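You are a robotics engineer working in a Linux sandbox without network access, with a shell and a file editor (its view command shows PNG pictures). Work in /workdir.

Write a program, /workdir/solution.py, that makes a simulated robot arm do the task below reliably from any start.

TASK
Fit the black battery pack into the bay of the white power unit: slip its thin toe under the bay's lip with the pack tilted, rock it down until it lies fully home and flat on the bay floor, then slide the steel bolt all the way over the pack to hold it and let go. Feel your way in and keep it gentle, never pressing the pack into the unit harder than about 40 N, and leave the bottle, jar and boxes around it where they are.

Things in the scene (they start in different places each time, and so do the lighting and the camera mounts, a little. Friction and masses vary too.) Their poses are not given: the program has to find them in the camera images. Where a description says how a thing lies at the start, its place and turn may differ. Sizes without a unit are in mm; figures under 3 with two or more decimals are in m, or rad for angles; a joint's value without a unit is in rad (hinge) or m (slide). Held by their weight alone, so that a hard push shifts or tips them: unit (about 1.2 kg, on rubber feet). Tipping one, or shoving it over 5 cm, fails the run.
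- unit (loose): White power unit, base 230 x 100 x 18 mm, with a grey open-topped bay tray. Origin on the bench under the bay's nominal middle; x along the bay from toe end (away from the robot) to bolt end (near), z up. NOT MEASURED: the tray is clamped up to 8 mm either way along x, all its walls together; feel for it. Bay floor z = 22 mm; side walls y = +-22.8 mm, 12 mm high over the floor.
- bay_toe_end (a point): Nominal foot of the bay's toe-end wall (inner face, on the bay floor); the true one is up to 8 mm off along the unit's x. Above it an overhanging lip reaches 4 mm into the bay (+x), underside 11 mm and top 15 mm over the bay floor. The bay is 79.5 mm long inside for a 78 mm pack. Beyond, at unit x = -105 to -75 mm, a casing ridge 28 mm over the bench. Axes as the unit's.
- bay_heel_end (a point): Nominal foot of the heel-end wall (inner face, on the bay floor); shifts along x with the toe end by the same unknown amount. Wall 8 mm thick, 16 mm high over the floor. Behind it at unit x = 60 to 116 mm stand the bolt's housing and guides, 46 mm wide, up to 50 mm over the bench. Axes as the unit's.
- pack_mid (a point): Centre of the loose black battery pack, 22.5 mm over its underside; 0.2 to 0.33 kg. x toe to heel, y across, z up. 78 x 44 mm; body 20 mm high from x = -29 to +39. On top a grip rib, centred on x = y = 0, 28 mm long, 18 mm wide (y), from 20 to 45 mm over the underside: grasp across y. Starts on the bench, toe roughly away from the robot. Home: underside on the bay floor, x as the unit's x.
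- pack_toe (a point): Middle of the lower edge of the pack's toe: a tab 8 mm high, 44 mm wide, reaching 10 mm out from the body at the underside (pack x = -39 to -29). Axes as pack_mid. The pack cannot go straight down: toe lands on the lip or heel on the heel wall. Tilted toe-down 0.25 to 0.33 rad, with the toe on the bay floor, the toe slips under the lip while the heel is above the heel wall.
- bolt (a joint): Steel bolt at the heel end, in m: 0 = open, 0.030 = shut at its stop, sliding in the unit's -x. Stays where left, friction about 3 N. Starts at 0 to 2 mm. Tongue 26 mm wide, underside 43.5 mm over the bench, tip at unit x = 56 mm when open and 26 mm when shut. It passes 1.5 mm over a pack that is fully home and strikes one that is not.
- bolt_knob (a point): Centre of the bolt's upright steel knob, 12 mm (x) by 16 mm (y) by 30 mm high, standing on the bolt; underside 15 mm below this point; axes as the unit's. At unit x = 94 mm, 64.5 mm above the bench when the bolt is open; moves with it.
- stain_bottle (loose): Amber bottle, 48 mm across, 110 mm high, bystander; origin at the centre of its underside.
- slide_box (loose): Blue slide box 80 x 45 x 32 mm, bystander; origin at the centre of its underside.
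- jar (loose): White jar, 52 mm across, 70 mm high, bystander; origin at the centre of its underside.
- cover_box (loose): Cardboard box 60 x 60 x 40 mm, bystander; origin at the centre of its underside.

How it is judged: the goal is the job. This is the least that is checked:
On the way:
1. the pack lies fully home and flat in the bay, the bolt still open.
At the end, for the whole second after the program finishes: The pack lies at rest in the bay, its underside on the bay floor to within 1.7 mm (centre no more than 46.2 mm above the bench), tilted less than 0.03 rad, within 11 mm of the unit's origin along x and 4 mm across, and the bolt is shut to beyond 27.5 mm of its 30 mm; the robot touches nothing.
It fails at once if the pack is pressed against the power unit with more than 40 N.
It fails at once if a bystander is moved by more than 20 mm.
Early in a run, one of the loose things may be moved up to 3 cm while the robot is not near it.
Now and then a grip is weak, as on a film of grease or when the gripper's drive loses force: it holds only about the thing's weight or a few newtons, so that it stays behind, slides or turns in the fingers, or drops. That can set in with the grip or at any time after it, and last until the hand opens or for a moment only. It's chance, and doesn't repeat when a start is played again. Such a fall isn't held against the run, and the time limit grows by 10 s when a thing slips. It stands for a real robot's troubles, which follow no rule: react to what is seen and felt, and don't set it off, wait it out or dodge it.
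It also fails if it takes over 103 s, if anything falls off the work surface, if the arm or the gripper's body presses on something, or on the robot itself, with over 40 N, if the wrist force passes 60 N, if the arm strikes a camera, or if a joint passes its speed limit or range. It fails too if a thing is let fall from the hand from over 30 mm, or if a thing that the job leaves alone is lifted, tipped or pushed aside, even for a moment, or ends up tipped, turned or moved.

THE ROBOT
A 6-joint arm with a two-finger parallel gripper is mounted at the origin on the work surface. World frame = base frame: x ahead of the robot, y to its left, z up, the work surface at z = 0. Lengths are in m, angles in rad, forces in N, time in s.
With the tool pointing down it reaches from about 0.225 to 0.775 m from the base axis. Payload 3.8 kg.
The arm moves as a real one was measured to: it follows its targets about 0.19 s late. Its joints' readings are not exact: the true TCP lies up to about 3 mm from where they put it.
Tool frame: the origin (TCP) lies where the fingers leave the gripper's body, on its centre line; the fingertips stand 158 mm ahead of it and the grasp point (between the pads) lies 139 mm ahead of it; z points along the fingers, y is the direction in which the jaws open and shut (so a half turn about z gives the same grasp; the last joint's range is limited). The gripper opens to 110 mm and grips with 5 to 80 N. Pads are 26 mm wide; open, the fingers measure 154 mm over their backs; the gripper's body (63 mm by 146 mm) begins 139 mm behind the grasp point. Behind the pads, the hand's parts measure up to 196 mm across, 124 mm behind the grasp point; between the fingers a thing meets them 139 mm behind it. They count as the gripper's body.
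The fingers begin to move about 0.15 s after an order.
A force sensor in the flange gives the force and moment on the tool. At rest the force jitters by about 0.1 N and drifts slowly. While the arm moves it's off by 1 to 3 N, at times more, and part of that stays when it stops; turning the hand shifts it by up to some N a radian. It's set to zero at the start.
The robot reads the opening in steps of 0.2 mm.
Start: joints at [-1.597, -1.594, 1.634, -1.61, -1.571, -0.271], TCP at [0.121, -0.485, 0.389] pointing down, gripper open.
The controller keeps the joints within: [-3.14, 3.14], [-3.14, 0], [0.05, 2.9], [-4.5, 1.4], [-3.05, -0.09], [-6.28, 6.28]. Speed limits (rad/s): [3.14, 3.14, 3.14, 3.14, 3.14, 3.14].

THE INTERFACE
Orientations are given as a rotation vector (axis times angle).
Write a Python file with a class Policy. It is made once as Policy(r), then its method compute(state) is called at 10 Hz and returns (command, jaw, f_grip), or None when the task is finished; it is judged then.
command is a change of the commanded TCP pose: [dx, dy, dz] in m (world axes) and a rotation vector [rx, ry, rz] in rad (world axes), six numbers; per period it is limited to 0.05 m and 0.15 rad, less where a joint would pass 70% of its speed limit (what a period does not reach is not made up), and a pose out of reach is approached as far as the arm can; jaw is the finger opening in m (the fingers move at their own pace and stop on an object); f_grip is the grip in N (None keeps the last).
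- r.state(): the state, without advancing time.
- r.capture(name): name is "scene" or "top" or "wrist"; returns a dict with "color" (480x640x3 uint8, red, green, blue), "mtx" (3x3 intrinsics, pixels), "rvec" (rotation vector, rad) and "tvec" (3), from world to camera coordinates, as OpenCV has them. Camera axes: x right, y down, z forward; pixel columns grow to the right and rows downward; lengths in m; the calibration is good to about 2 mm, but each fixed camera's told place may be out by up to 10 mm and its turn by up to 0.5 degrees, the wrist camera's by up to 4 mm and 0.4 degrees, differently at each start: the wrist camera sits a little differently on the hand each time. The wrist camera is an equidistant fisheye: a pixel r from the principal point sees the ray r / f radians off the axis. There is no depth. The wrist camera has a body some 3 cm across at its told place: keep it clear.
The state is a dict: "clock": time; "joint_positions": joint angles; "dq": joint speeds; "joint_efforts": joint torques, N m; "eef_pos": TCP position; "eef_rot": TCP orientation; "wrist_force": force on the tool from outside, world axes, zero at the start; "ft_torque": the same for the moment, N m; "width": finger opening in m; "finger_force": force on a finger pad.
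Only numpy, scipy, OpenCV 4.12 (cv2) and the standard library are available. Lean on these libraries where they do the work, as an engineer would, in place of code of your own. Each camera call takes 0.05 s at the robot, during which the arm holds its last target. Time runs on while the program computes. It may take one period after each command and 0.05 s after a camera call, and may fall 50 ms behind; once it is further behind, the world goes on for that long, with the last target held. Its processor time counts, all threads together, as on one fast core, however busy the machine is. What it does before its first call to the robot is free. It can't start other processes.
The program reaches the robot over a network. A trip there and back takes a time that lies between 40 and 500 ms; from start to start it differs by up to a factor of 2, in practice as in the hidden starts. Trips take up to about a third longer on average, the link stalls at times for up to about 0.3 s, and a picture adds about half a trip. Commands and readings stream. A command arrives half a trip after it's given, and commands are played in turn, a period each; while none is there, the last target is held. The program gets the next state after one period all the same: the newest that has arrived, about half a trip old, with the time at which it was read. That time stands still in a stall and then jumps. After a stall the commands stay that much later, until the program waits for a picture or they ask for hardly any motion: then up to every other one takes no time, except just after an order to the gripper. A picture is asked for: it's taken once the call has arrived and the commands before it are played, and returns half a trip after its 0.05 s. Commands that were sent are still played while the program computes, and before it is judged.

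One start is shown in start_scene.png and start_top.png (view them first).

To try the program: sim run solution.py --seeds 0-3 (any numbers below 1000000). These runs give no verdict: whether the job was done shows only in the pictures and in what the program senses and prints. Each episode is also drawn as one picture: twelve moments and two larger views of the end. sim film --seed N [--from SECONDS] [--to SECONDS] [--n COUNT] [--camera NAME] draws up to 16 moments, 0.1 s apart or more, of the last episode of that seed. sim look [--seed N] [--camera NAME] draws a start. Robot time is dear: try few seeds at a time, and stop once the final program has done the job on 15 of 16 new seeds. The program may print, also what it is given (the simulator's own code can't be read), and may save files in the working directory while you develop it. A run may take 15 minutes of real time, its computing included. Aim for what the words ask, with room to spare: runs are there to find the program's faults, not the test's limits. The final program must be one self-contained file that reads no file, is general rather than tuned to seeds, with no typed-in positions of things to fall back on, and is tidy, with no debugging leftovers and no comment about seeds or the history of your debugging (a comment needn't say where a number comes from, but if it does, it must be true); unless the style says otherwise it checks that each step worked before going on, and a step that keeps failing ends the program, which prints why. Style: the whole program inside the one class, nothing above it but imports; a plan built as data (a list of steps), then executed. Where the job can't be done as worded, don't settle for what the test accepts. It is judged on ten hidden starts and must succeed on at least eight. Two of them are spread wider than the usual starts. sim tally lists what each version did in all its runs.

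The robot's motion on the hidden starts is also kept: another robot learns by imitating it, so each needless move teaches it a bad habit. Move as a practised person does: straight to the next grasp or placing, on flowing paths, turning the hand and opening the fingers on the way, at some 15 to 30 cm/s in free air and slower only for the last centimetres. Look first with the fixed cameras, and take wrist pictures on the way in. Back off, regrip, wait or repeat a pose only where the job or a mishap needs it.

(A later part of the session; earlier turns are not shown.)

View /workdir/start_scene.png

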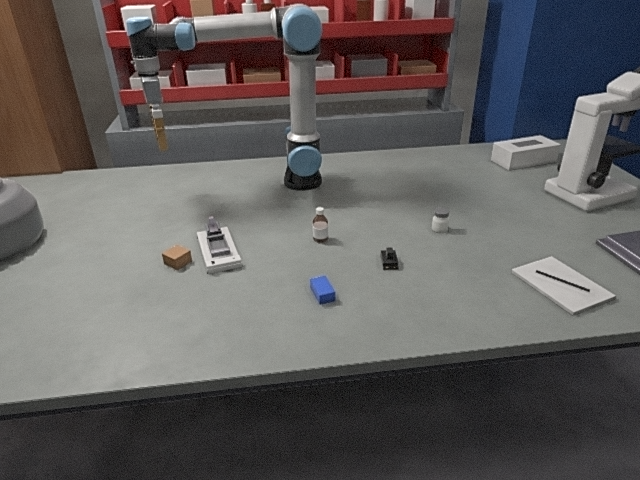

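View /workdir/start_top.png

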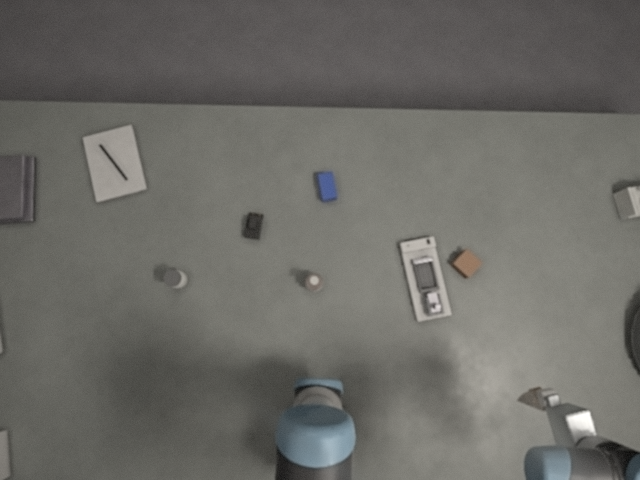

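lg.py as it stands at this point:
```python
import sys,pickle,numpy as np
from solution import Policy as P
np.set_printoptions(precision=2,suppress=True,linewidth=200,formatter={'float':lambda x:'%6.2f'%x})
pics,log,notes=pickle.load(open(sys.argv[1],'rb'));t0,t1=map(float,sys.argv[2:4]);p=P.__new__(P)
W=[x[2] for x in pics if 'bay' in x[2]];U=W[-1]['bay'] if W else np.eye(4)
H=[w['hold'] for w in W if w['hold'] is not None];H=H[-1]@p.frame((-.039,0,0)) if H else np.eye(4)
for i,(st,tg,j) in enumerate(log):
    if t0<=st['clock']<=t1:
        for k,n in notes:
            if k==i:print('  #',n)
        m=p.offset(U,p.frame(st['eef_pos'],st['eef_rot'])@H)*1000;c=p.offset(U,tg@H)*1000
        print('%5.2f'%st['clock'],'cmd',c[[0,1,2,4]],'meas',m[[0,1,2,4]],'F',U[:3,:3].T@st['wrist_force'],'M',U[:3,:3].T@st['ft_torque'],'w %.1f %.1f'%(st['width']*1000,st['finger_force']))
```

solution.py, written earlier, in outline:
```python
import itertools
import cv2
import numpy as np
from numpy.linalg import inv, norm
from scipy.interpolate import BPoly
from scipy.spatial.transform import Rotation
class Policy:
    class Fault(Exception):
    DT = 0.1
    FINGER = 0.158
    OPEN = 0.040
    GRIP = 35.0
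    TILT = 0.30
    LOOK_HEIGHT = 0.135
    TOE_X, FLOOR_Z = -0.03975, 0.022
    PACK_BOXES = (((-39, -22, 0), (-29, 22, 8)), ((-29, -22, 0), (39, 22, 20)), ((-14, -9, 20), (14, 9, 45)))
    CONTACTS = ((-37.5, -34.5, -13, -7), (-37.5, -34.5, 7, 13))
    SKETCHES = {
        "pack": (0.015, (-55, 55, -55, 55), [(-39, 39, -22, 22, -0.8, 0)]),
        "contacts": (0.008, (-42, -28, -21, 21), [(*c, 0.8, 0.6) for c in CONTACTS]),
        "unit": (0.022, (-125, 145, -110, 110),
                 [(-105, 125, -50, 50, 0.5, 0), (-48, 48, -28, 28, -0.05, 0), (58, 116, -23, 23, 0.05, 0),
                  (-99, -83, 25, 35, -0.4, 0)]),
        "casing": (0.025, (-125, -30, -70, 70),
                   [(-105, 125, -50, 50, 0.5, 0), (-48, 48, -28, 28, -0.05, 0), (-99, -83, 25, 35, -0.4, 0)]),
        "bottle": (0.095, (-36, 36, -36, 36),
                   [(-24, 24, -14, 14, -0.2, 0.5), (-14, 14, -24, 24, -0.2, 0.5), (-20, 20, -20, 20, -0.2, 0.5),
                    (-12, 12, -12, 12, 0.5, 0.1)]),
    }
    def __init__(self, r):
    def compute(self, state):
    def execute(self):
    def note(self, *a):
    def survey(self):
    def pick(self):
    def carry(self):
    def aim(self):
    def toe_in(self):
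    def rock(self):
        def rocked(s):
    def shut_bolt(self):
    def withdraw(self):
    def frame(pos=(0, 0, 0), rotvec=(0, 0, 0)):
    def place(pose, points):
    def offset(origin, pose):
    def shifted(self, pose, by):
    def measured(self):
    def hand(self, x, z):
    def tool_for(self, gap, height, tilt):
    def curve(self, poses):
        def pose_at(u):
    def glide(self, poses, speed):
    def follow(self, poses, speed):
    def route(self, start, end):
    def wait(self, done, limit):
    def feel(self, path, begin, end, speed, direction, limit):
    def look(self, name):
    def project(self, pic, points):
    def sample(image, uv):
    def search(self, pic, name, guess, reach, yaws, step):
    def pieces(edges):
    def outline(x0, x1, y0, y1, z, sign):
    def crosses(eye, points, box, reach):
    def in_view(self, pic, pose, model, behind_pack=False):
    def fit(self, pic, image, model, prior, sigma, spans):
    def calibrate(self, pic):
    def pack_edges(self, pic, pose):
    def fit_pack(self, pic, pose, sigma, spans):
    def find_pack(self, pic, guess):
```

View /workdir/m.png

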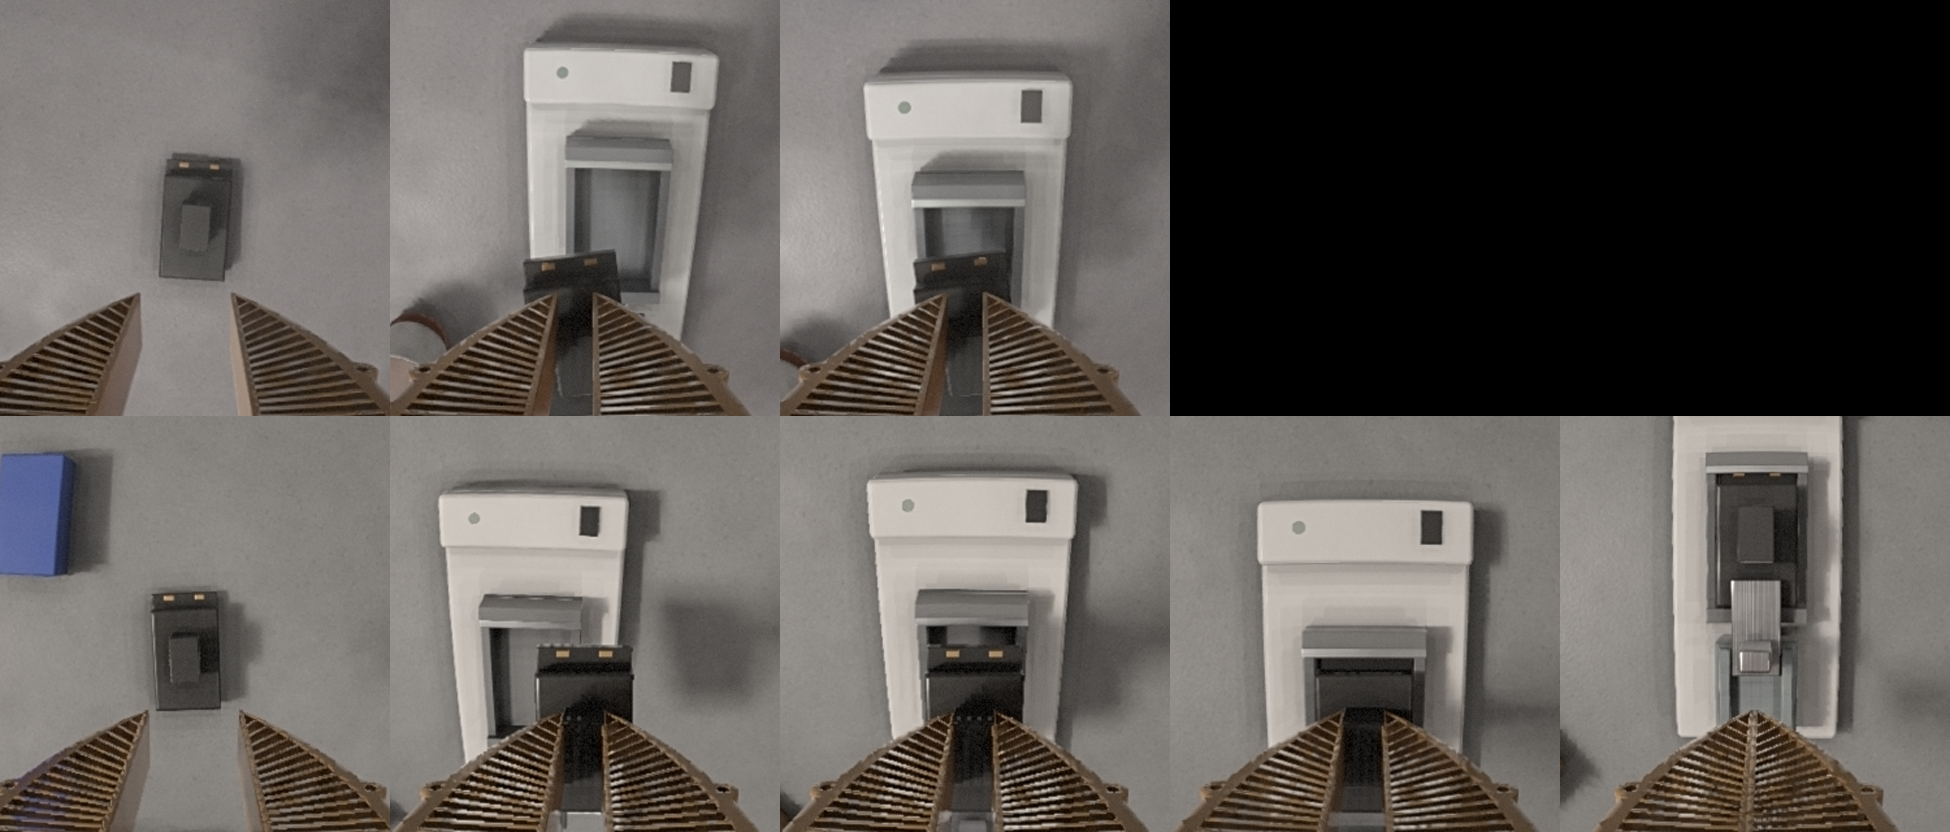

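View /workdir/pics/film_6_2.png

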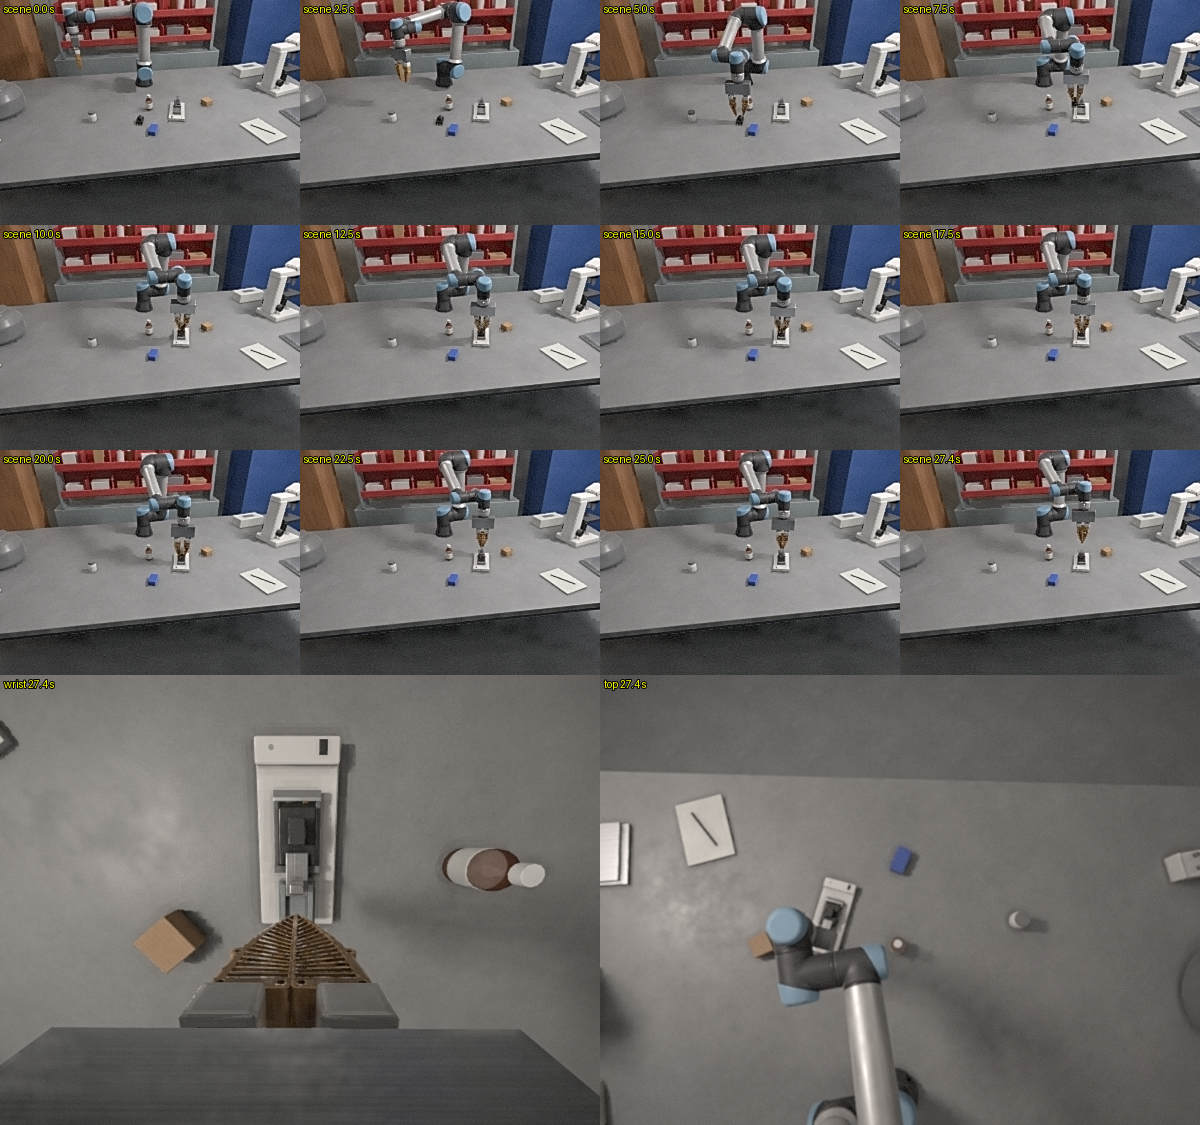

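```bash
cd /workdir; python3 lg.py d/a_19812578.pkl 15.4 20.6 | cut -c1-140; for s in $(seq 50 129); do f=$(sim look --seed $s --camera top | awk '{print $2}'); mv $f L/t$s.png; done
cat > t3.py <<'E'
import pickle,numpy as np,cv2,time
from solution import Policy
np.set_printoptions(precision=2,suppress=True,linewidth=200)
class Rb:
    def state(s):return s.st
    def capture(s,n):return s.c[n]
o=pickle.load(open('d/p0_0.pkl','rb'));S=[];out=[]
for i in range(10,130):
    r=Rb();r.st=o['st'];im=cv2.imread(f'L/t{i}.png');r.c={'top':dict(o['top'],color=im[...,::-1]),'wrist':o['wrist']}
    p=Policy(r);sc=[];orig=p.search
    def se(*a): x=orig(*a);sc.append(x[1]);return x
    p.search=se;list(p.survey());pic=p.look('top');pos=[p.unit[:2,3],p.pack[:2,3],p.bottle[:2,3],[np.arctan2(-T[1,0],-T[0,0]) for T in(p.unit,p.pack)]]
    m=np.zeros((480,640),'u1');v=im.copy()
    for T,b,z in((p.unit,(-115,135,-60,60),20),(p.pack,(-49,49,-32,32),15),(p.bottle,(-30,30,-30,30),95)):
        uv=p.project(pic,p.place(T,np.array([e[0] for e in p.outline(*b,z,0)])/1000));cv2.fillPoly(m,[uv.round().astype('i4')],255);cv2.polylines(v,[uv.round().astype('i4')],True,(0,0,255))
    r.c['top']['color']=cv2.inpaint(im,m,5,cv2.INPAINT_TELEA)[...,::-1];list(p.survey());S.append(np.r_[i,sc,np.ravel(pos)]);out.append(v[140:340,130:510])
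S=np.array(S);print(S.min(0),S.max(0),sep='\n')
for k in range(3):
    j=np.argsort(S[:,1+k]-S[:,4+k])[:5];print(S[j][:,[0,1+k,4+k]])
print(np.sort(np.hypot(*(S[:,9:11]-S[:,11:13]).T))[:8])
J=[j for k in range(3) for j in np.argsort(S[:,1+k]-S[:,4+k])[:5]]
cv2.imwrite('m.png',np.vstack([np.hstack([out[j] for j in J[k:k+5]]) for k in(0,5,10)]))
E
python3 t3.py
```

View /workdir/m.png

```text
  # wall 0.0064
  # rock the pack home
15.44 cmd [  2.18  -0.09  -0.77 -299.48] meas [  3.31  -0.08  -1.12 -301.45] F [  5.18  -1.55  -0.66] M [  0.11  -0.84   0.01] w 15.9 35.0
15.51 cmd [  3.30  -0.09  -0.55 -299.48] meas [  3.24  -0.08  -1.10 -301.56] F [  6.00  -1.55  -0.12] M [  0.14  -1.01   0.04] w 15.9 35.0
15.63 cmd [  3.49  -0.09  -0.51 -299.48] meas [  3.16  -0.09  -1.08 -301.74] F [  6.59  -1.49   0.11] M [  0.14  -1.20   0.04] w 15.9 35.0
15.74 cmd [  3.49  -0.09  -0.51 -299.48] meas [  3.31  -0.13  -1.03 -301.42] F [  4.34  -1.80  -1.95] M [  0.00  -0.37  -0.01] w 15.9 35.0
15.80 cmd [  3.49  -0.09  -0.51 -299.48] meas [  3.42  -0.12  -1.00 -301.05] F [  2.81  -2.12  -3.18] M [ -0.09   0.25  -0.01] w 15.9 35.0
15.93 cmd [  3.49  -0.09  -0.51 -299.48] meas [  3.59  -0.06  -0.86 -300.40] F [  1.48  -1.57  -2.79] M [ -0.00   0.71   0.01] w 15.9 35.0
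16.03 cmd [  3.49  -0.09  -0.51 -299.48] meas [  3.63  -0.04  -0.77 -300.12] F [  1.19  -1.67  -2.72] M [  0.00   0.85   0.00] w 15.9 35.0
16.14 cmd [  3.49  -0.09  -0.51 -299.48] meas [  3.66  -0.04  -0.75 -300.04] F [  0.96  -1.84  -2.65] M [  0.01   0.89   0.01] w 15.9 35.0
16.23 cmd [  3.49  -0.09  -0.51 -299.48] meas [  3.67  -0.05  -0.74 -300.02] F [  0.96  -1.76  -2.63] M [  0.02   0.89   0.01] w 15.9 35.0
16.32 cmd [  3.39  -0.09  -0.51 -286.66] meas [  3.67  -0.04  -0.74 -300.00] F [  0.75  -1.83  -2.67] M [  0.02   0.91   0.02] w 15.9 35.0
16.43 cmd [  3.29  -0.09  -0.51 -273.84] meas [  3.67  -0.04  -0.73 -300.00] F [  0.78  -1.88  -2.53] M [  0.02   0.90   0.01] w 15.9 35.0
16.53 cmd [  3.20  -0.09  -0.51 -261.02] meas [  3.61  -0.02  -0.77 -297.40] F [  0.99  -1.48  -2.42] M [  0.07   0.81   0.02] w 15.9 35.0
16.63 cmd [  3.10  -0.09  -0.51 -248.20] meas [  3.59   0.01  -0.81 -289.56] F [  1.57  -1.64  -2.66] M [  0.06   0.79   0.02] w 15.9 35.0
16.73 cmd [  3.00  -0.09  -0.51 -235.38] meas [  3.50  -0.02  -0.79 -278.64] F [  0.84  -0.99  -2.86] M [  0.04   0.78   0.01] w 15.9 35.0
16.79 cmd [  2.90  -0.09  -0.51 -222.56] meas [  3.45  -0.02  -0.78 -271.66] F [  0.71  -0.95  -3.08] M [  0.05   0.79   0.01] w 15.9 35.0
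16.79 cmd [  2.80  -0.09  -0.51 -209.74] meas [  3.45  -0.02  -0.78 -271.66] F [  0.71  -0.95  -3.08] M [  0.05   0.79   0.01] w 15.9 35.0
17.03 cmd [  2.70  -0.09  -0.51 -196.92] meas [  3.20  -0.03  -0.76 -241.21] F [ -0.03  -1.05  -3.64] M [  0.03   0.75   0.01] w 15.9 35.0
17.12 cmd [  2.60  -0.09  -0.51 -184.10] meas [  3.11  -0.04  -0.76 -229.87] F [  0.52  -1.40  -3.39] M [  0.04   0.74   0.01] w 15.9 35.0
17.19 cmd [  2.49  -0.09  -0.51 -171.28] meas [  3.03  -0.03  -0.75 -221.58] F [  0.59  -1.07  -2.85] M [  0.01   0.71   0.01] w 15.9 35.0
17.32 cmd [  2.39  -0.09  -0.51 -158.45] meas [  2.89  -0.03  -0.76 -204.76] F [  0.36  -1.68  -2.76] M [  0.02   0.67   0.01] w 15.9 35.0
17.43 cmd [  2.29  -0.09  -0.51 -145.63] meas [  2.79  -0.03  -0.76 -192.00] F [  0.44  -1.34  -3.08] M [  0.03   0.65   0.01] w 15.9 35.0
17.54 cmd [  2.19  -0.09  -0.51 -132.81] meas [  2.67  -0.03  -0.76 -177.07] F [ -0.02  -1.53  -2.73] M [  0.02   0.62   0.01] w 15.9 35.0
17.62 cmd [  2.09  -0.09  -0.51 -119.99] meas [  2.59  -0.04  -0.75 -166.39] F [ -0.10  -1.05  -2.43] M [  0.02   0.58   0.01] w 15.9 35.0
17.74 cmd [  1.99  -0.09  -0.51 -107.17] meas [  2.46  -0.04  -0.75 -151.43] F [ -0.07  -0.89  -2.70] M [  0.03   0.52   0.01] w 15.9 35.0
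17.82 cmd [  1.89  -0.09  -0.51 -94.35] meas [  2.37  -0.03  -0.75 -140.74] F [  0.16  -1.70  -2.60] M [  0.01   0.49   0.01] w 15.9 35.0
17.93 cmd [  1.78  -0.09  -0.51 -81.53] meas [  2.28  -0.02  -0.77 -126.91] F [  0.38  -1.10  -2.48] M [  0.01   0.43   0.00] w 15.9 35.0
18.04 cmd [  1.68  -0.09  -0.51 -68.71] meas [  2.18  -0.02  -0.77 -113.03] F [  0.25  -0.73  -2.31] M [  0.01   0.39   0.01] w 15.9 35.0
18.12 cmd [  1.58  -0.09  -0.51 -55.89] meas [  2.09  -0.03  -0.76 -102.33] F [  0.23  -1.54  -2.29] M [  0.01   0.35  -0.01] w 15.9 35.0
18.23 cmd [  1.48  -0.09  -0.51 -43.07] meas [  1.98  -0.03  -0.77 -88.45] F [ -0.20  -1.52  -2.10] M [  0.03   0.31   0.01] w 15.9 35.0
18.34 cmd [  1.37  -0.09  -0.51 -30.25] meas [  1.88  -0.02  -0.79 -74.61] F [ -0.33  -1.60  -2.50] M [  0.01   0.25   0.01] w 15.9 35.0
18.43 cmd [  1.27  -0.09  -0.51 -17.43] meas [  1.79  -0.02  -0.79 -62.86] F [  0.23  -1.63  -1.94] M [  0.02   0.21   0.01] w 15.9 35.0
18.54 cmd [  1.17  -0.09  -0.51  -4.61] meas [  1.68  -0.02  -0.78 -48.96] F [  0.36  -1.47  -2.61] M [  0.02   0.17   0.01] w 15.9 35.0
18.63 cmd [  1.13  -0.09  -0.51   0.52] meas [  1.58  -0.02  -0.78 -37.21] F [  0.20  -1.59  -2.69] M [  0.02   0.13  -0.01] w 15.9 35.0
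  # rock None
18.72 cmd [  1.33  -0.09  -0.71   0.52] meas [  1.51  -0.02  -0.79 -26.55] F [  0.05  -1.49  -2.53] M [  0.01   0.09  -0.00] w 15.9 35.0
18.82 cmd [  1.33  -0.09  -0.91   0.52] meas [  1.46  -0.02  -0.81 -14.65] F [  0.15  -1.76  -2.34] M [  0.02   0.03   0.02] w 15.9 35.0
18.93 cmd [  1.33  -0.09  -1.11   0.52] meas [  1.40  -0.05  -0.77  -5.49] F [  0.24  -1.54  -2.09] M [  0.01   0.03   0.02] w 15.9 35.0
18.97 cmd [  1.33  -0.09  -1.31   0.52] meas [  1.44  -0.05  -0.81  -4.06] F [  0.40  -1.99  -2.51] M [  0.00  -0.00   0.01] w 15.9 35.0
18.97 cmd [  1.33  -0.09  -1.51   0.52] meas [  1.44  -0.05  -0.81  -4.06] F [  0.40  -1.99  -2.51] M [  0.00  -0.00   0.01] w 15.9 35.0
19.23 cmd [  1.33  -0.09  -1.71   0.52] meas [  1.42  -0.05  -1.06  -0.02] F [  0.74  -1.32   0.66] M [  0.16  -0.27   0.01] w 15.9 35.0
19.30 cmd [  1.33  -0.09  -1.91   0.52] meas [  1.38  -0.07  -1.10   0.26] F [  1.03  -1.42   1.98] M [  0.18  -0.37   0.02] w 15.9 35.0
  # seat 0.0006
19.44 cmd [  1.33  -0.09  -1.11   0.52] meas [  1.32  -0.11  -1.17   0.68] F [  2.43  -0.57   6.03] M [  0.42  -0.89   0.01] w 15.9 35.0
  # hold [-0.01  0.2   0.76 -0.09 -3.79  0.14] 0.5200
  # unit [ 0.14  0.04  0.24  0.01 -0.52 -0.97] 0.8929
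  # bay [ 1.99  0.01 -0.03  0.    0.   -0.05] 0.8824 [-0.73  0.09  1.51  0.01 -0.52 -0.66]
  # pack in bay [ 1.19  0.03 -0.58 -0.27 -2.63  0.87]
  # shut the bolt
19.79 cmd [  1.33  -0.09  -1.11   0.52] meas [  1.24  -0.14  -1.09   0.86] F [  0.41  -1.94   1.29] M [  0.03  -0.05   0.01] w 15.9 35.0
19.89 cmd [  1.33  -0.09  -1.11   0.52] meas [  1.25  -0.13  -1.07   0.75] F [  0.19  -1.71   0.21] M [ -0.02   0.07   0.01] w 15.9 35.0
19.99 cmd [  1.33  -0.09  -1.11   0.52] meas [  1.28  -0.12  -1.08   0.67] F [  0.49  -1.79   0.25] M [ -0.01  -0.05   0.01] w 17.5 5.3
20.09 cmd [  1.33  -0.09  -1.11   0.52] meas [  1.33  -0.09  -1.12   0.52] F [  0.53  -1.53   0.16] M [  0.02  -0.02   0.02] w 33.2 0.0
20.18 cmd [  1.34  -0.09  -0.53   0.52] meas [  1.33  -0.09  -1.12   0.52] F [  0.51  -1.53  -0.08] M [  0.02   0.01   0.02] w 35.5 0.0
20.30 cmd [  2.01  -0.10   4.04   0.47] meas [  1.33  -0.09  -1.10   0.52] F [  0.58  -1.46  -0.02] M [  0.01  -0.02   0.02] w 35.9 0.0
20.37 cmd [  8.90  -0.15  10.88   0.09] meas [  1.35  -0.09  -1.00   0.49] F [  0.72  -1.49  -0.18] M [  0.02   0.00   0.00] w 35.9 0.0
20.48 cmd [ 21.88  -0.20  13.50  -0.85] meas [  1.63  -0.06   0.46   0.24] F [ -0.04  -1.88  -0.51] M [  0.02   0.04   0.01] w 35.9 0.0
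20.58 cmd [ 35.32  -0.23  14.09  -2.13] meas [  3.75  -0.05   4.23   0.10] F [ -0.42  -1.45  -1.09] M [  0.03   0.11   0.01] w 35.9 0.0
[10.    0.19  0.44  0.24  0.07  0.24  0.18  0.44 -0.34  0.37 -0.34  0.37 -0.09 -0.3  -1.1 ]
[129.     0.61   0.93   0.59   0.19   0.58   0.26   0.67   0.29   0.69   0.29   0.58   0.05   0.3    0.9 ]
[[112.     0.19   0.16]
 [ 73.     0.23   0.11]
 [ 52.     0.25   0.1 ]
 [ 44.     0.27   0.11]
 [ 29.     0.3    0.14]]
[[74.    0.44  0.55]
 [79.    0.58  0.47]
 [60.    0.62  0.51]
 [45.    0.64  0.52]
 [24.    0.65  0.52]]
[[100.     0.25   0.21]
 [ 72.     0.26   0.2 ]
 [ 15.     0.24   0.18]
 [ 97.     0.26   0.2 ]
 [ 44.     0.27   0.21]]
[0.06 0.09 0.09 0.1  0.1  0.1  0.11 0.11]
```

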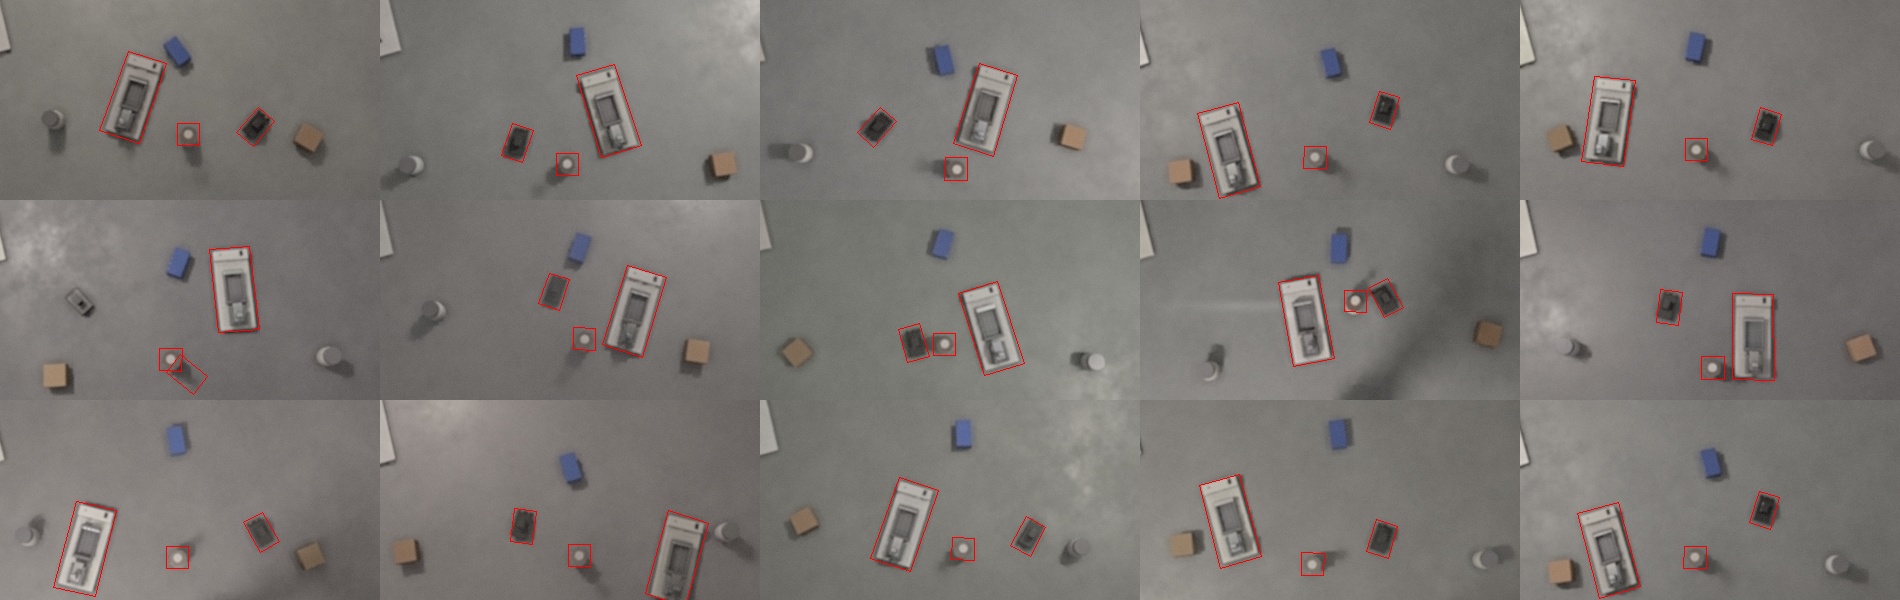

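```bash
cd /workdir; for s in 74 79 60 45 24 112; do f=$(sim look --seed $s --camera scene | awk '{print $2}'); mv $f L/s$s.png; done
cat > t4.py <<'E'
import pickle,numpy as np,cv2,time
from solution import Policy
np.set_printoptions(precision=2,suppress=True,linewidth=250,formatter={'float':lambda x:'%5.2f'%x})
class Rb:
    def state(s):return s.st
    def capture(s,n):return s.c[n]
o=pickle.load(open('d/p0_0.pkl','rb'));A={'unit':[],'bottle':[],'pack':[]}
for i in range(10,60):
    r=Rb();r.st=o['st'];im=cv2.imread(f'L/t{i}.png');r.c={'top':dict(o['top'],color=im[...,::-1]),'wrist':o['wrist']}
    p=Policy(r);list(p.survey());pic=p.look('top')
    for n,g,z in(('unit',np.mgrid[-125:146:10,-72:73:6],22),('bottle',np.mgrid[-36:37:4,-36:37:4],95),('pack',np.mgrid[-54:55:6,-36:37:6],15)):
        l=p.sample(pic['log'],p.project(pic,p.place(getattr(p,n),np.dstack([*g,g[0]*0+z])/1000)));f=np.dstack([l.max(2),1.5*(l[...,0]-l[...,2])]);A[n].append(f-np.median(np.r_[f[0],f[-1],f[:,0],f[:,-1]],axis=0))
for n in A: print(n);print(np.mean(A[n],0)[...,0])
print(np.mean(A['bottle'],0)[...,1])
cv2.imwrite('m.png',np.vstack([np.hstack([cv2.resize(cv2.imread(f'L/s{s}.png')[170:340,130:480],None,fx=1.8,fy=1.8) for s in r]) for r in((74,79,60),(45,24,112))]))
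E
python3 t4.py
```

View /workdir/m.png

```text
unit
[[ 0.02  0.02  0.01  0.01 -0.00 -0.01 -0.02 -0.02 -0.03 -0.03 -0.03 -0.03 -0.03 -0.03 -0.03 -0.03 -0.03 -0.03 -0.03 -0.02 -0.01  0.00  0.02  0.03  0.03]
 [ 0.03  0.01 -0.01 -0.03 -0.05 -0.07 -0.10 -0.12 -0.13 -0.14 -0.13 -0.13 -0.13 -0.12 -0.12 -0.11 -0.11 -0.11 -0.09 -0.06 -0.06 -0.06 -0.03  0.00  0.02]
 [ 0.01 -0.02 -0.05  0.02  0.20  0.28  0.28  0.27  0.28  0.28  0.28  0.29  0.29  0.29  0.29  0.28  0.18  0.08  0.18  0.26  0.17 -0.03 -0.08 -0.03  0.01]
 [-0.00 -0.06 -0.11  0.02  0.28  0.36  0.33  0.31  0.34  0.36  0.36  0.36  0.36  0.36  0.36  0.33  0.13 -0.08  0.12  0.31  0.22 -0.05 -0.14 -0.07 -0.00]
 [-0.00 -0.08 -0.14 -0.01  0.26  0.35  0.35  0.35  0.35  0.35  0.35  0.35  0.35  0.35  0.35  0.34  0.30  0.25  0.28  0.33  0.21 -0.07 -0.17 -0.08 -0.01]
 [ 0.00 -0.07 -0.15 -0.08  0.15  0.22  0.21  0.20  0.19  0.19  0.19  0.19  0.18  0.17  0.18  0.18  0.19  0.19  0.21  0.23  0.13 -0.13 -0.18 -0.07  0.01]
 [ 0.01 -0.05 -0.15 -0.07  0.21  0.31  0.29  0.28  0.26  0.25  0.24  0.23  0.23  0.23  0.24  0.25  0.25  0.27  0.30  0.31  0.20 -0.11 -0.17 -0.05  0.01]
 [ 0.02 -0.03 -0.13 -0.07  0.23  0.33  0.31  0.26  0.22  0.20  0.18  0.17  0.16  0.16  0.17  0.19  0.19  0.23  0.29  0.33  0.22 -0.11 -0.16 -0.04  0.02]
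 [ 0.02 -0.03 -0.12 -0.07  0.22  0.32  0.27  0.17  0.11  0.11  0.10  0.10  0.10  0.10  0.10  0.10  0.09  0.14  0.25  0.30  0.21 -0.11 -0.15 -0.04  0.02]
 [ 0.02 -0.03 -0.12 -0.07  0.21  0.29  0.22  0.05 -0.10 -0.14 -0.11 -0.10 -0.09 -0.10 -0.11 -0.12 -0.08  0.05  0.21  0.29  0.21 -0.11 -0.15 -0.03  0.02]
 [ 0.02 -0.03 -0.13 -0.07  0.21  0.29  0.21  0.00 -0.24 -0.32 -0.27 -0.24 -0.22 -0.23 -0.25 -0.29 -0.22  0.00  0.20  0.29  0.22 -0.11 -0.15 -0.03  0.02]
 [ 0.02 -0.04 -0.13 -0.08  0.21  0.29  0.22  0.01 -0.20 -0.23 -0.16 -0.11 -0.10 -0.11 -0.14 -0.21 -0.19  0.00  0.20  0.29  0.22 -0.11 -0.15 -0.03  0.02]
 [ 0.01 -0.03 -0.13 -0.08  0.21  0.30  0.22  0.02 -0.20 -0.21 -0.13 -0.10 -0.08 -0.09 -0.12 -0.19 -0.19  0.00  0.20  0.29  0.22 -0.11 -0.15 -0.04  0.01]
 [ 0.01 -0.04 -0.13 -0.08  0.21  0.30  0.23  0.02 -0.20 -0.21 -0.13 -0.10 -0.08 -0.10 -0.12 -0.19 -0.19  0.01  0.20  0.29  0.22 -0.11 -0.16 -0.04  0.01]
 [ 0.01 -0.04 -0.13 -0.09  0.21  0.29  0.22  0.02 -0.20 -0.23 -0.15 -0.11 -0.10 -0.11 -0.13 -0.20 -0.19  0.00  0.20  0.29  0.22 -0.11 -0.16 -0.05  0.01]
 [ 0.01 -0.03 -0.13 -0.09  0.21  0.29  0.22  0.02 -0.23 -0.28 -0.21 -0.17 -0.16 -0.17 -0.20 -0.26 -0.22 -0.01  0.19  0.28  0.22 -0.11 -0.16 -0.05  0.01]
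 [ 0.01 -0.04 -0.13 -0.09  0.20  0.29  0.22  0.02 -0.20 -0.27 -0.24 -0.23 -0.22 -0.23 -0.24 -0.26 -0.22 -0.02  0.19  0.28  0.21 -0.11 -0.16 -0.05  0.00]
 [ 0.01 -0.04 -0.13 -0.09  0.20  0.29  0.22  0.06 -0.11 -0.18 -0.21 -0.24 -0.25 -0.24 -0.22 -0.19 -0.14  0.01  0.19  0.28  0.21 -0.11 -0.17 -0.06 -0.00]
 [-0.00 -0.04 -0.13 -0.09  0.20  0.29  0.23  0.12 -0.05 -0.13 -0.07  0.04  0.07  0.04 -0.08 -0.17 -0.09  0.09  0.21  0.28  0.21 -0.11 -0.18 -0.06 -0.01]
 [-0.00 -0.04 -0.14 -0.10  0.19  0.29  0.23  0.13 -0.05 -0.09  0.02  0.11  0.14  0.10 -0.01 -0.11 -0.06  0.09  0.20  0.28  0.21 -0.11 -0.18 -0.06 -0.01]
 [-0.00 -0.05 -0.14 -0.10  0.19  0.27  0.22  0.13 -0.04 -0.10  0.00  0.07  0.08  0.04 -0.05 -0.13 -0.09  0.07  0.19  0.26  0.20 -0.11 -0.18 -0.07 -0.01]
 [-0.01 -0.06 -0.14 -0.10  0.17  0.26  0.21  0.11 -0.04 -0.12 -0.04  0.01  0.02  0.00 -0.05 -0.14 -0.10  0.05  0.16  0.25  0.19 -0.10 -0.18 -0.07 -0.02]
 [-0.02 -0.06 -0.15 -0.10  0.17  0.25  0.20  0.11 -0.05 -0.13 -0.06 -0.03 -0.05 -0.05 -0.07 -0.14 -0.09  0.05  0.17  0.25  0.18 -0.10 -0.18 -0.08 -0.02]
 [-0.03 -0.07 -0.15 -0.09  0.16  0.26  0.21  0.12 -0.06 -0.17 -0.16 -0.14 -0.13 -0.12 -0.15 -0.18 -0.09  0.09  0.19  0.26  0.19 -0.09 -0.18 -0.08 -0.02]
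 [-0.03 -0.06 -0.14 -0.09  0.16  0.28  0.25  0.18  0.05 -0.09 -0.14 -0.15 -0.15 -0.13 -0.12 -0.08  0.04  0.17  0.24  0.28  0.19 -0.07 -0.16 -0.07 -0.02]
 [-0.02 -0.04 -0.09 -0.11  0.03  0.13  0.11  0.08  0.05 -0.00 -0.05 -0.08 -0.09 -0.10 -0.07 -0.03  0.02  0.06  0.09  0.11  0.04 -0.10 -0.11 -0.05 -0.02]
 [-0.02 -0.03 -0.05 -0.09 -0.12 -0.16 -0.21 -0.23 -0.23 -0.23 -0.22 -0.23 -0.23 -0.22 -0.23 -0.23 -0.23 -0.22 -0.21 -0.17 -0.13 -0.09 -0.05 -0.02 -0.01]
 [-0.02 -0.02 -0.03 -0.04 -0.05 -0.07 -0.09 -0.10 -0.10 -0.10 -0.10 -0.10 -0.10 -0.10 -0.09 -0.08 -0.08 -0.08 -0.07 -0.06 -0.05 -0.03 -0.02 -0.01 -0.01]]
bottle
[[ 0.04  0.04  0.04  0.03  0.03  0.02  0.01 -0.00 -0.01 -0.01 -0.02 -0.03 -0.03 -0.03 -0.03 -0.02 -0.02 -0.02 -0.02]
 [ 0.04  0.03  0.03  0.02  0.01  0.00 -0.01 -0.02 -0.02 -0.03 -0.04 -0.05 -0.05 -0.05 -0.05 -0.04 -0.04 -0.03 -0.03]
 [ 0.03  0.03  0.02  0.01  0.00 -0.01 -0.02 -0.03 -0.04 -0.05 -0.06 -0.06 -0.07 -0.07 -0.06 -0.06 -0.05 -0.04 -0.04]
 [ 0.03  0.02  0.01 -0.00 -0.01 -0.02 -0.03 -0.04 -0.06 -0.08 -0.08 -0.08 -0.08 -0.08 -0.08 -0.07 -0.07 -0.06 -0.05]
 [ 0.01  0.00 -0.01 -0.02 -0.02 -0.04 -0.06 -0.08 -0.09 -0.10 -0.11 -0.11 -0.11 -0.10 -0.09 -0.09 -0.08 -0.07 -0.06]
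 [-0.00 -0.02 -0.03 -0.03 -0.04 -0.07 -0.08 -0.07 -0.03 -0.01 -0.04 -0.09 -0.12 -0.12 -0.11 -0.11 -0.10 -0.09 -0.07]
 [-0.02 -0.03 -0.04 -0.04 -0.06 -0.08 -0.04  0.07  0.18  0.22  0.17  0.05 -0.07 -0.13 -0.13 -0.12 -0.12 -0.11 -0.09]
 [-0.03 -0.04 -0.04 -0.05 -0.08 -0.06  0.07  0.25  0.36  0.38  0.35  0.23  0.04 -0.09 -0.13 -0.13 -0.12 -0.12 -0.10]
 [-0.04 -0.05 -0.05 -0.06 -0.08 -0.02  0.17  0.35  0.41  0.42  0.41  0.34  0.14 -0.05 -0.11 -0.13 -0.13 -0.13 -0.10]
 [-0.04 -0.06 -0.06 -0.07 -0.07  0.00  0.20  0.37  0.42  0.42  0.42  0.36  0.17 -0.03 -0.10 -0.12 -0.14 -0.13 -0.11]
 [-0.05 -0.07 -0.08 -0.07 -0.07 -0.01  0.16  0.34  0.41  0.41  0.40  0.32  0.13 -0.04 -0.09 -0.11 -0.13 -0.13 -0.10]
 [-0.06 -0.08 -0.09 -0.08 -0.07 -0.04  0.06  0.22  0.33  0.36  0.32  0.20  0.04 -0.06 -0.09 -0.11 -0.13 -0.13 -0.10]
 [-0.06 -0.09 -0.10 -0.08 -0.07 -0.06 -0.02  0.06  0.14  0.17  0.13  0.04 -0.04 -0.07 -0.09 -0.12 -0.14 -0.13 -0.10]
 [-0.06 -0.09 -0.11 -0.10 -0.08 -0.06 -0.05 -0.04 -0.02 -0.01 -0.02 -0.04 -0.06 -0.07 -0.10 -0.13 -0.14 -0.13 -0.10]
 [-0.06 -0.10 -0.12 -0.12 -0.10 -0.07 -0.06 -0.06 -0.05 -0.05 -0.05 -0.06 -0.07 -0.09 -0.12 -0.15 -0.14 -0.12 -0.09]
 [-0.06 -0.09 -0.11 -0.12 -0.12 -0.11 -0.09 -0.08 -0.06 -0.06 -0.06 -0.08 -0.10 -0.12 -0.15 -0.15 -0.13 -0.11 -0.08]
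 [-0.05 -0.07 -0.10 -0.11 -0.13 -0.13 -0.13 -0.12 -0.10 -0.10 -0.10 -0.12 -0.13 -0.14 -0.15 -0.13 -0.11 -0.09 -0.07]
 [-0.04 -0.06 -0.08 -0.10 -0.11 -0.13 -0.13 -0.14 -0.14 -0.14 -0.14 -0.14 -0.14 -0.13 -0.12 -0.10 -0.09 -0.07 -0.06]
 [-0.03 -0.04 -0.06 -0.08 -0.10 -0.11 -0.12 -0.12 -0.13 -0.13 -0.13 -0.12 -0.11 -0.10 -0.09 -0.08 -0.07 -0.06 -0.05]]
pack
[[ 0.05  0.04  0.03  0.02  0.02  0.01  0.00  0.00  0.01  0.02  0.03  0.04  0.04]
 [ 0.04  0.03 -0.00 -0.05 -0.05 -0.05 -0.07 -0.07 -0.06 -0.06 -0.02  0.02  0.03]
 [ 0.03 -0.00 -0.09 -0.21 -0.23 -0.24 -0.27 -0.25 -0.24 -0.23 -0.12 -0.01  0.02]
 [ 0.01 -0.04 -0.22 -0.46 -0.49 -0.54 -0.59 -0.54 -0.52 -0.49 -0.25 -0.05  0.00]
 [-0.00 -0.07 -0.30 -0.59 -0.64 -0.66 -0.69 -0.66 -0.65 -0.60 -0.33 -0.10 -0.02]
 [-0.02 -0.10 -0.34 -0.59 -0.62 -0.63 -0.64 -0.63 -0.63 -0.60 -0.37 -0.14 -0.05]
 [-0.03 -0.13 -0.37 -0.61 -0.63 -0.62 -0.61 -0.62 -0.64 -0.62 -0.40 -0.18 -0.08]
 [-0.04 -0.15 -0.40 -0.64 -0.66 -0.63 -0.59 -0.61 -0.67 -0.65 -0.42 -0.20 -0.09]
 [-0.04 -0.16 -0.41 -0.66 -0.68 -0.64 -0.60 -0.62 -0.69 -0.65 -0.43 -0.20 -0.10]
 [-0.05 -0.16 -0.41 -0.66 -0.70 -0.67 -0.64 -0.67 -0.70 -0.65 -0.43 -0.20 -0.09]
 [-0.05 -0.17 -0.41 -0.65 -0.70 -0.72 -0.72 -0.73 -0.72 -0.64 -0.42 -0.20 -0.09]
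 [-0.05 -0.17 -0.41 -0.64 -0.68 -0.73 -0.76 -0.74 -0.69 -0.61 -0.41 -0.19 -0.08]
 [-0.05 -0.17 -0.40 -0.60 -0.65 -0.67 -0.69 -0.66 -0.63 -0.58 -0.40 -0.18 -0.07]
 [-0.04 -0.16 -0.38 -0.58 -0.62 -0.61 -0.62 -0.61 -0.60 -0.57 -0.38 -0.17 -0.06]
 [-0.03 -0.14 -0.35 -0.55 -0.60 -0.60 -0.60 -0.60 -0.60 -0.54 -0.35 -0.15 -0.05]
 [-0.01 -0.10 -0.27 -0.42 -0.49 -0.51 -0.52 -0.51 -0.49 -0.42 -0.24 -0.10 -0.02]
 [ 0.01 -0.04 -0.12 -0.21 -0.26 -0.28 -0.29 -0.29 -0.26 -0.20 -0.11 -0.04 -0.01]
 [ 0.02 -0.00 -0.03 -0.07 -0.10 -0.11 -0.11 -0.11 -0.09 -0.07 -0.04 -0.01  0.01]
 [ 0.03  0.02  0.00 -0.01 -0.03 -0.04 -0.04 -0.03 -0.03 -0.02 -0.00  0.01  0.02]]
[[-0.00 -0.00 -0.00 -0.00 -0.00 -0.00 -0.00  0.00  0.00  0.00  0.00  0.00  0.00  0.00  0.00  0.00 -0.00 -0.00 -0.00]
 [-0.00 -0.00 -0.00 -0.00 -0.00  0.00  0.00  0.00  0.01  0.01  0.01  0.01  0.00  0.00  0.00  0.00  0.00 -0.00 -0.00]
 [-0.00 -0.00 -0.00 -0.00  0.00  0.01  0.01  0.02  0.02  0.03  0.02  0.02  0.01  0.01  0.00  0.00  0.00  0.00 -0.00]
 [-0.00 -0.00 -0.00  0.00  0.01  0.02  0.03  0.05  0.06  0.06  0.06  0.05  0.04  0.02  0.01  0.00  0.00  0.00 -0.00]
 [-0.00 -0.00  0.00  0.01  0.03  0.05  0.07  0.10  0.11  0.12  0.11  0.10  0.08  0.05  0.03  0.01  0.00  0.00  0.00]
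 [-0.00  0.00  0.01  0.02  0.05  0.09  0.12  0.13  0.13  0.13  0.13  0.14  0.12  0.09  0.06  0.03  0.01  0.00  0.00]
 [-0.00  0.00  0.02  0.04  0.08  0.13  0.14  0.12  0.10  0.09  0.10  0.12  0.14  0.13  0.09  0.05  0.02  0.01  0.00]
 [ 0.00  0.01  0.03  0.06  0.11  0.15  0.13  0.08  0.06  0.05  0.06  0.09  0.13  0.15  0.12  0.07  0.03  0.01  0.00]
 [ 0.00  0.01  0.04  0.08  0.13  0.15  0.11  0.06  0.04  0.04  0.04  0.06  0.11  0.15  0.14  0.09  0.04  0.02  0.00]
 [ 0.00  0.02  0.04  0.09  0.14  0.15  0.10  0.06  0.04  0.03  0.04  0.06  0.11  0.16  0.15  0.10  0.05  0.02  0.01]
 [ 0.00  0.02  0.05  0.09  0.15  0.16  0.12  0.07  0.04  0.04  0.04  0.07  0.12  0.17  0.15  0.10  0.05  0.02  0.00]
 [ 0.00  0.02  0.04  0.09  0.14  0.17  0.15  0.10  0.07  0.06  0.07  0.10  0.15  0.17  0.14  0.09  0.04  0.02  0.00]
 [ 0.00  0.01  0.03  0.07  0.12  0.16  0.17  0.15  0.13  0.12  0.13  0.16  0.18  0.16  0.12  0.07  0.03  0.01  0.00]
 [ 0.00  0.01  0.02  0.05  0.09  0.14  0.17  0.18  0.18  0.18  0.18  0.18  0.17  0.13  0.09  0.05  0.02  0.01  0.00]
 [ 0.00  0.00  0.01  0.03  0.06  0.10  0.13  0.16  0.17  0.17  0.17  0.16  0.13  0.10  0.06  0.03  0.01  0.00  0.00]
 [ 0.00  0.00  0.01  0.02  0.04  0.06  0.09  0.11  0.12  0.13  0.12  0.11  0.08  0.06  0.04  0.02  0.01  0.00  0.00]
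 [ 0.00  0.00  0.00  0.01  0.02  0.03  0.05  0.06  0.07  0.07  0.07  0.06  0.04  0.03  0.02  0.01  0.00  0.00  0.00]
 [ 0.00  0.00  0.00  0.00  0.01  0.01  0.02  0.03  0.03  0.04  0.03  0.03  0.02  0.01  0.01  0.00  0.00  0.00  0.00]
 [-0.00  0.00  0.00  0.00  0.00  0.00  0.01  0.01  0.01  0.01  0.01  0.01  0.01  0.00  0.00  0.00  0.00  0.00 -0.00]]
```

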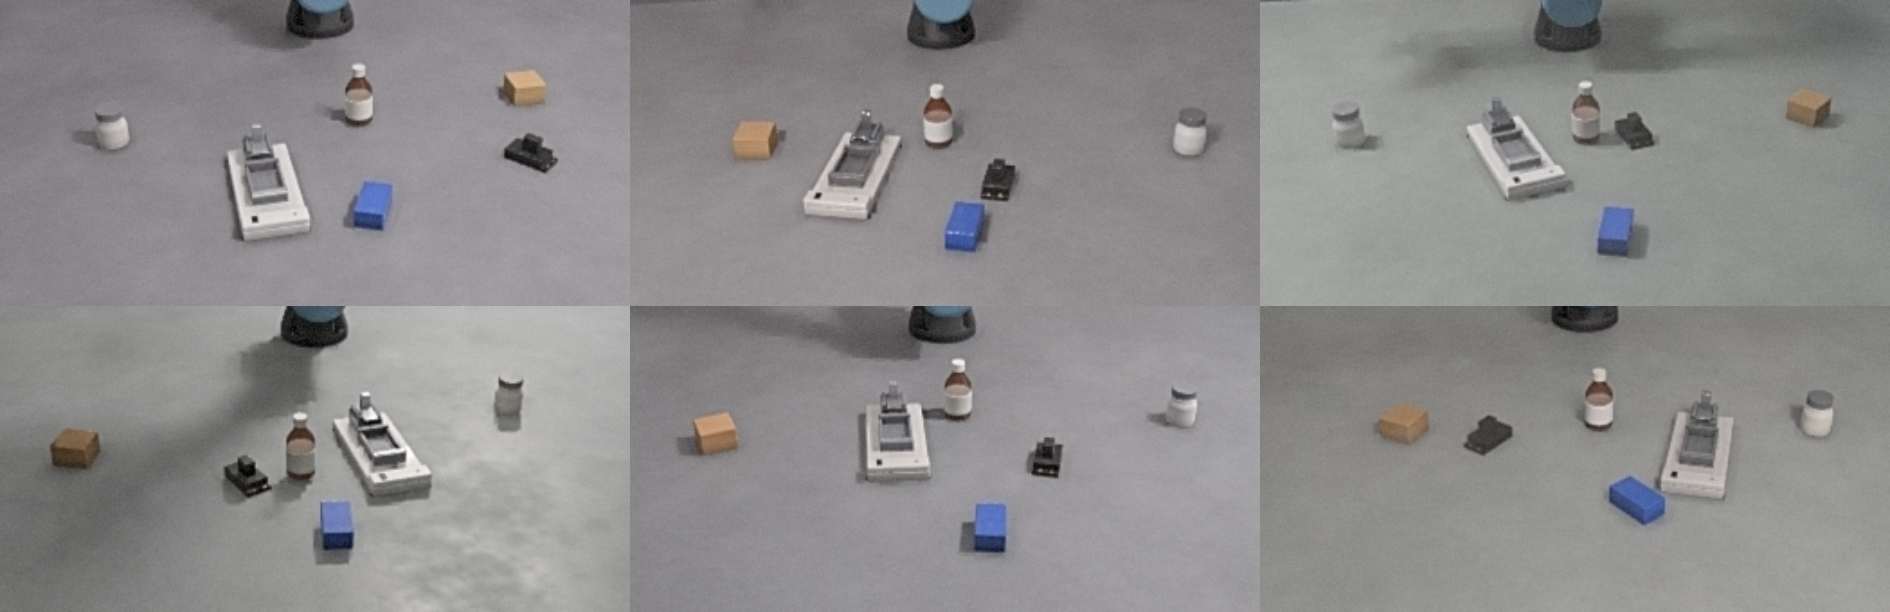

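```bash
cd /workdir; cat >> t3.py <<'E'
r=np.hypot(S[:,7],S[:,8]);j=np.argsort(-r)[:8];print(np.c_[S[j][:,[0,7,8,13]],r[j]])
r=np.hypot(S[:,9],S[:,10]);j=np.argsort(-r)[:4];print(np.c_[S[j][:,[0,9,10,14]],r[j]])
E
python3 t3.py | tail -12; cat > fk.py <<'E'
import numpy as np
from scipy.optimize import least_squares
from solution import Policy
p=Policy.__new__(Policy)
d=[.1625,0,0,.1333,.0997,.0996];a=[0,-.425,-.3922,0,0,0];al=[np.pi/2,0,0,np.pi/2,-np.pi/2,0]
def fk(q):
    T=p.frame(rotvec=(0,0,np.pi))
    for i in range(6):T=T@p.frame((0,0,d[i]),(0,0,q[i]))@p.frame((a[i],0,0),(al[i],0,0))
    return T
q0=np.array([-1.597296,-1.594296,1.6338,-1.610304,-1.5708,-0.271296]);T0=p.frame([0.12118866,-0.4850898,0.38890148],[-1.93359975,-2.47604353,0]);X=np.linalg.inv(fk(q0))@T0;print(X.round(3))
p.hold=np.linalg.inv(p.hand(0,.024))
for lean in(0,.15):
  p.hold=np.linalg.inv(p.frame((0,0,.026),(0,lean,0))@p.hand(0,0))
  for r in(.62,.66,.7,.72,.74,.76,.78):
    p.bay=p.frame((r+.048,0,.022),(0,0,np.pi));T=p.tool_for(.009,.05,.3)
    s=least_squares(lambda q:p.offset(T,fk(q)@X),[0,-1,1.2,-1.7,-1.57,0]);print(lean,r,s.x.round(2),round(s.cost,6))
E
python3 fk.py
```

```text
[[118.     0.66  -0.24  -0.1    0.71]
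 [103.     0.65  -0.27   0.2    0.7 ]
 [ 65.     0.63  -0.29  -0.2    0.7 ]
 [ 70.     0.67   0.17   0.3    0.7 ]
 [125.     0.67   0.17  -0.1    0.69]
 [ 38.     0.67   0.13   0.1    0.68]
 [104.     0.64   0.19  -0.2    0.67]
 [106.     0.65  -0.15  -0.     0.67]]
[[94.    0.64  0.29  0.5   0.7 ]
 [88.    0.68  0.16 -0.3   0.7 ]
 [82.    0.69  0.08 -0.7   0.69]
 [18.    0.68  0.14  0.3   0.69]]
[[-0.    -1.    -0.    -0.001]
 [ 1.    -0.     0.    -0.   ]
 [-0.    -0.     1.     0.083]
 [ 0.     0.     0.     1.   ]]
0 0.62 [-0.18 -0.99  1.13 -1.41 -1.63 -0.18] 0.0
0 0.66 [-0.17 -0.88  0.94 -1.34 -1.62 -0.17] 0.0
0 0.7 [-0.17 -0.75  0.72 -1.24 -1.62 -0.16] 0.0
0 0.72 [-0.16 -0.67  0.57 -1.18 -1.62 -0.15] 0.0
0 0.74 [-0.16 -0.57  0.38 -1.09 -1.62 -0.15] 0.0
0 0.76 [-0.16 -0.38  0.   -0.9  -1.62 -0.15] 8e-06
0 0.78 [-0.15 -0.37  0.   -0.91 -1.62 -0.15] 0.00025
0.15 0.62 [-0.2  -1.12  1.34 -1.64 -1.6  -0.2 ] 0.0
0.15 0.66 [-0.19 -1.02  1.19 -1.59 -1.6  -0.19] 0.0
0.15 0.7 [-0.18 -0.91  1.01 -1.52 -1.6  -0.18] 0.0
0.15 0.72 [-0.17 -0.86  0.92 -1.48 -1.6  -0.17] 0.0
0.15 0.74 [-0.17 -0.79  0.81 -1.44 -1.6  -0.17] 0.0
0.15 0.76 [-0.16 -0.72  0.68 -1.38 -1.6  -0.16] 0.0
0.15 0.78 [-0.16 -0.64  0.53 -1.31 -1.59 -0.16] 0.0
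```

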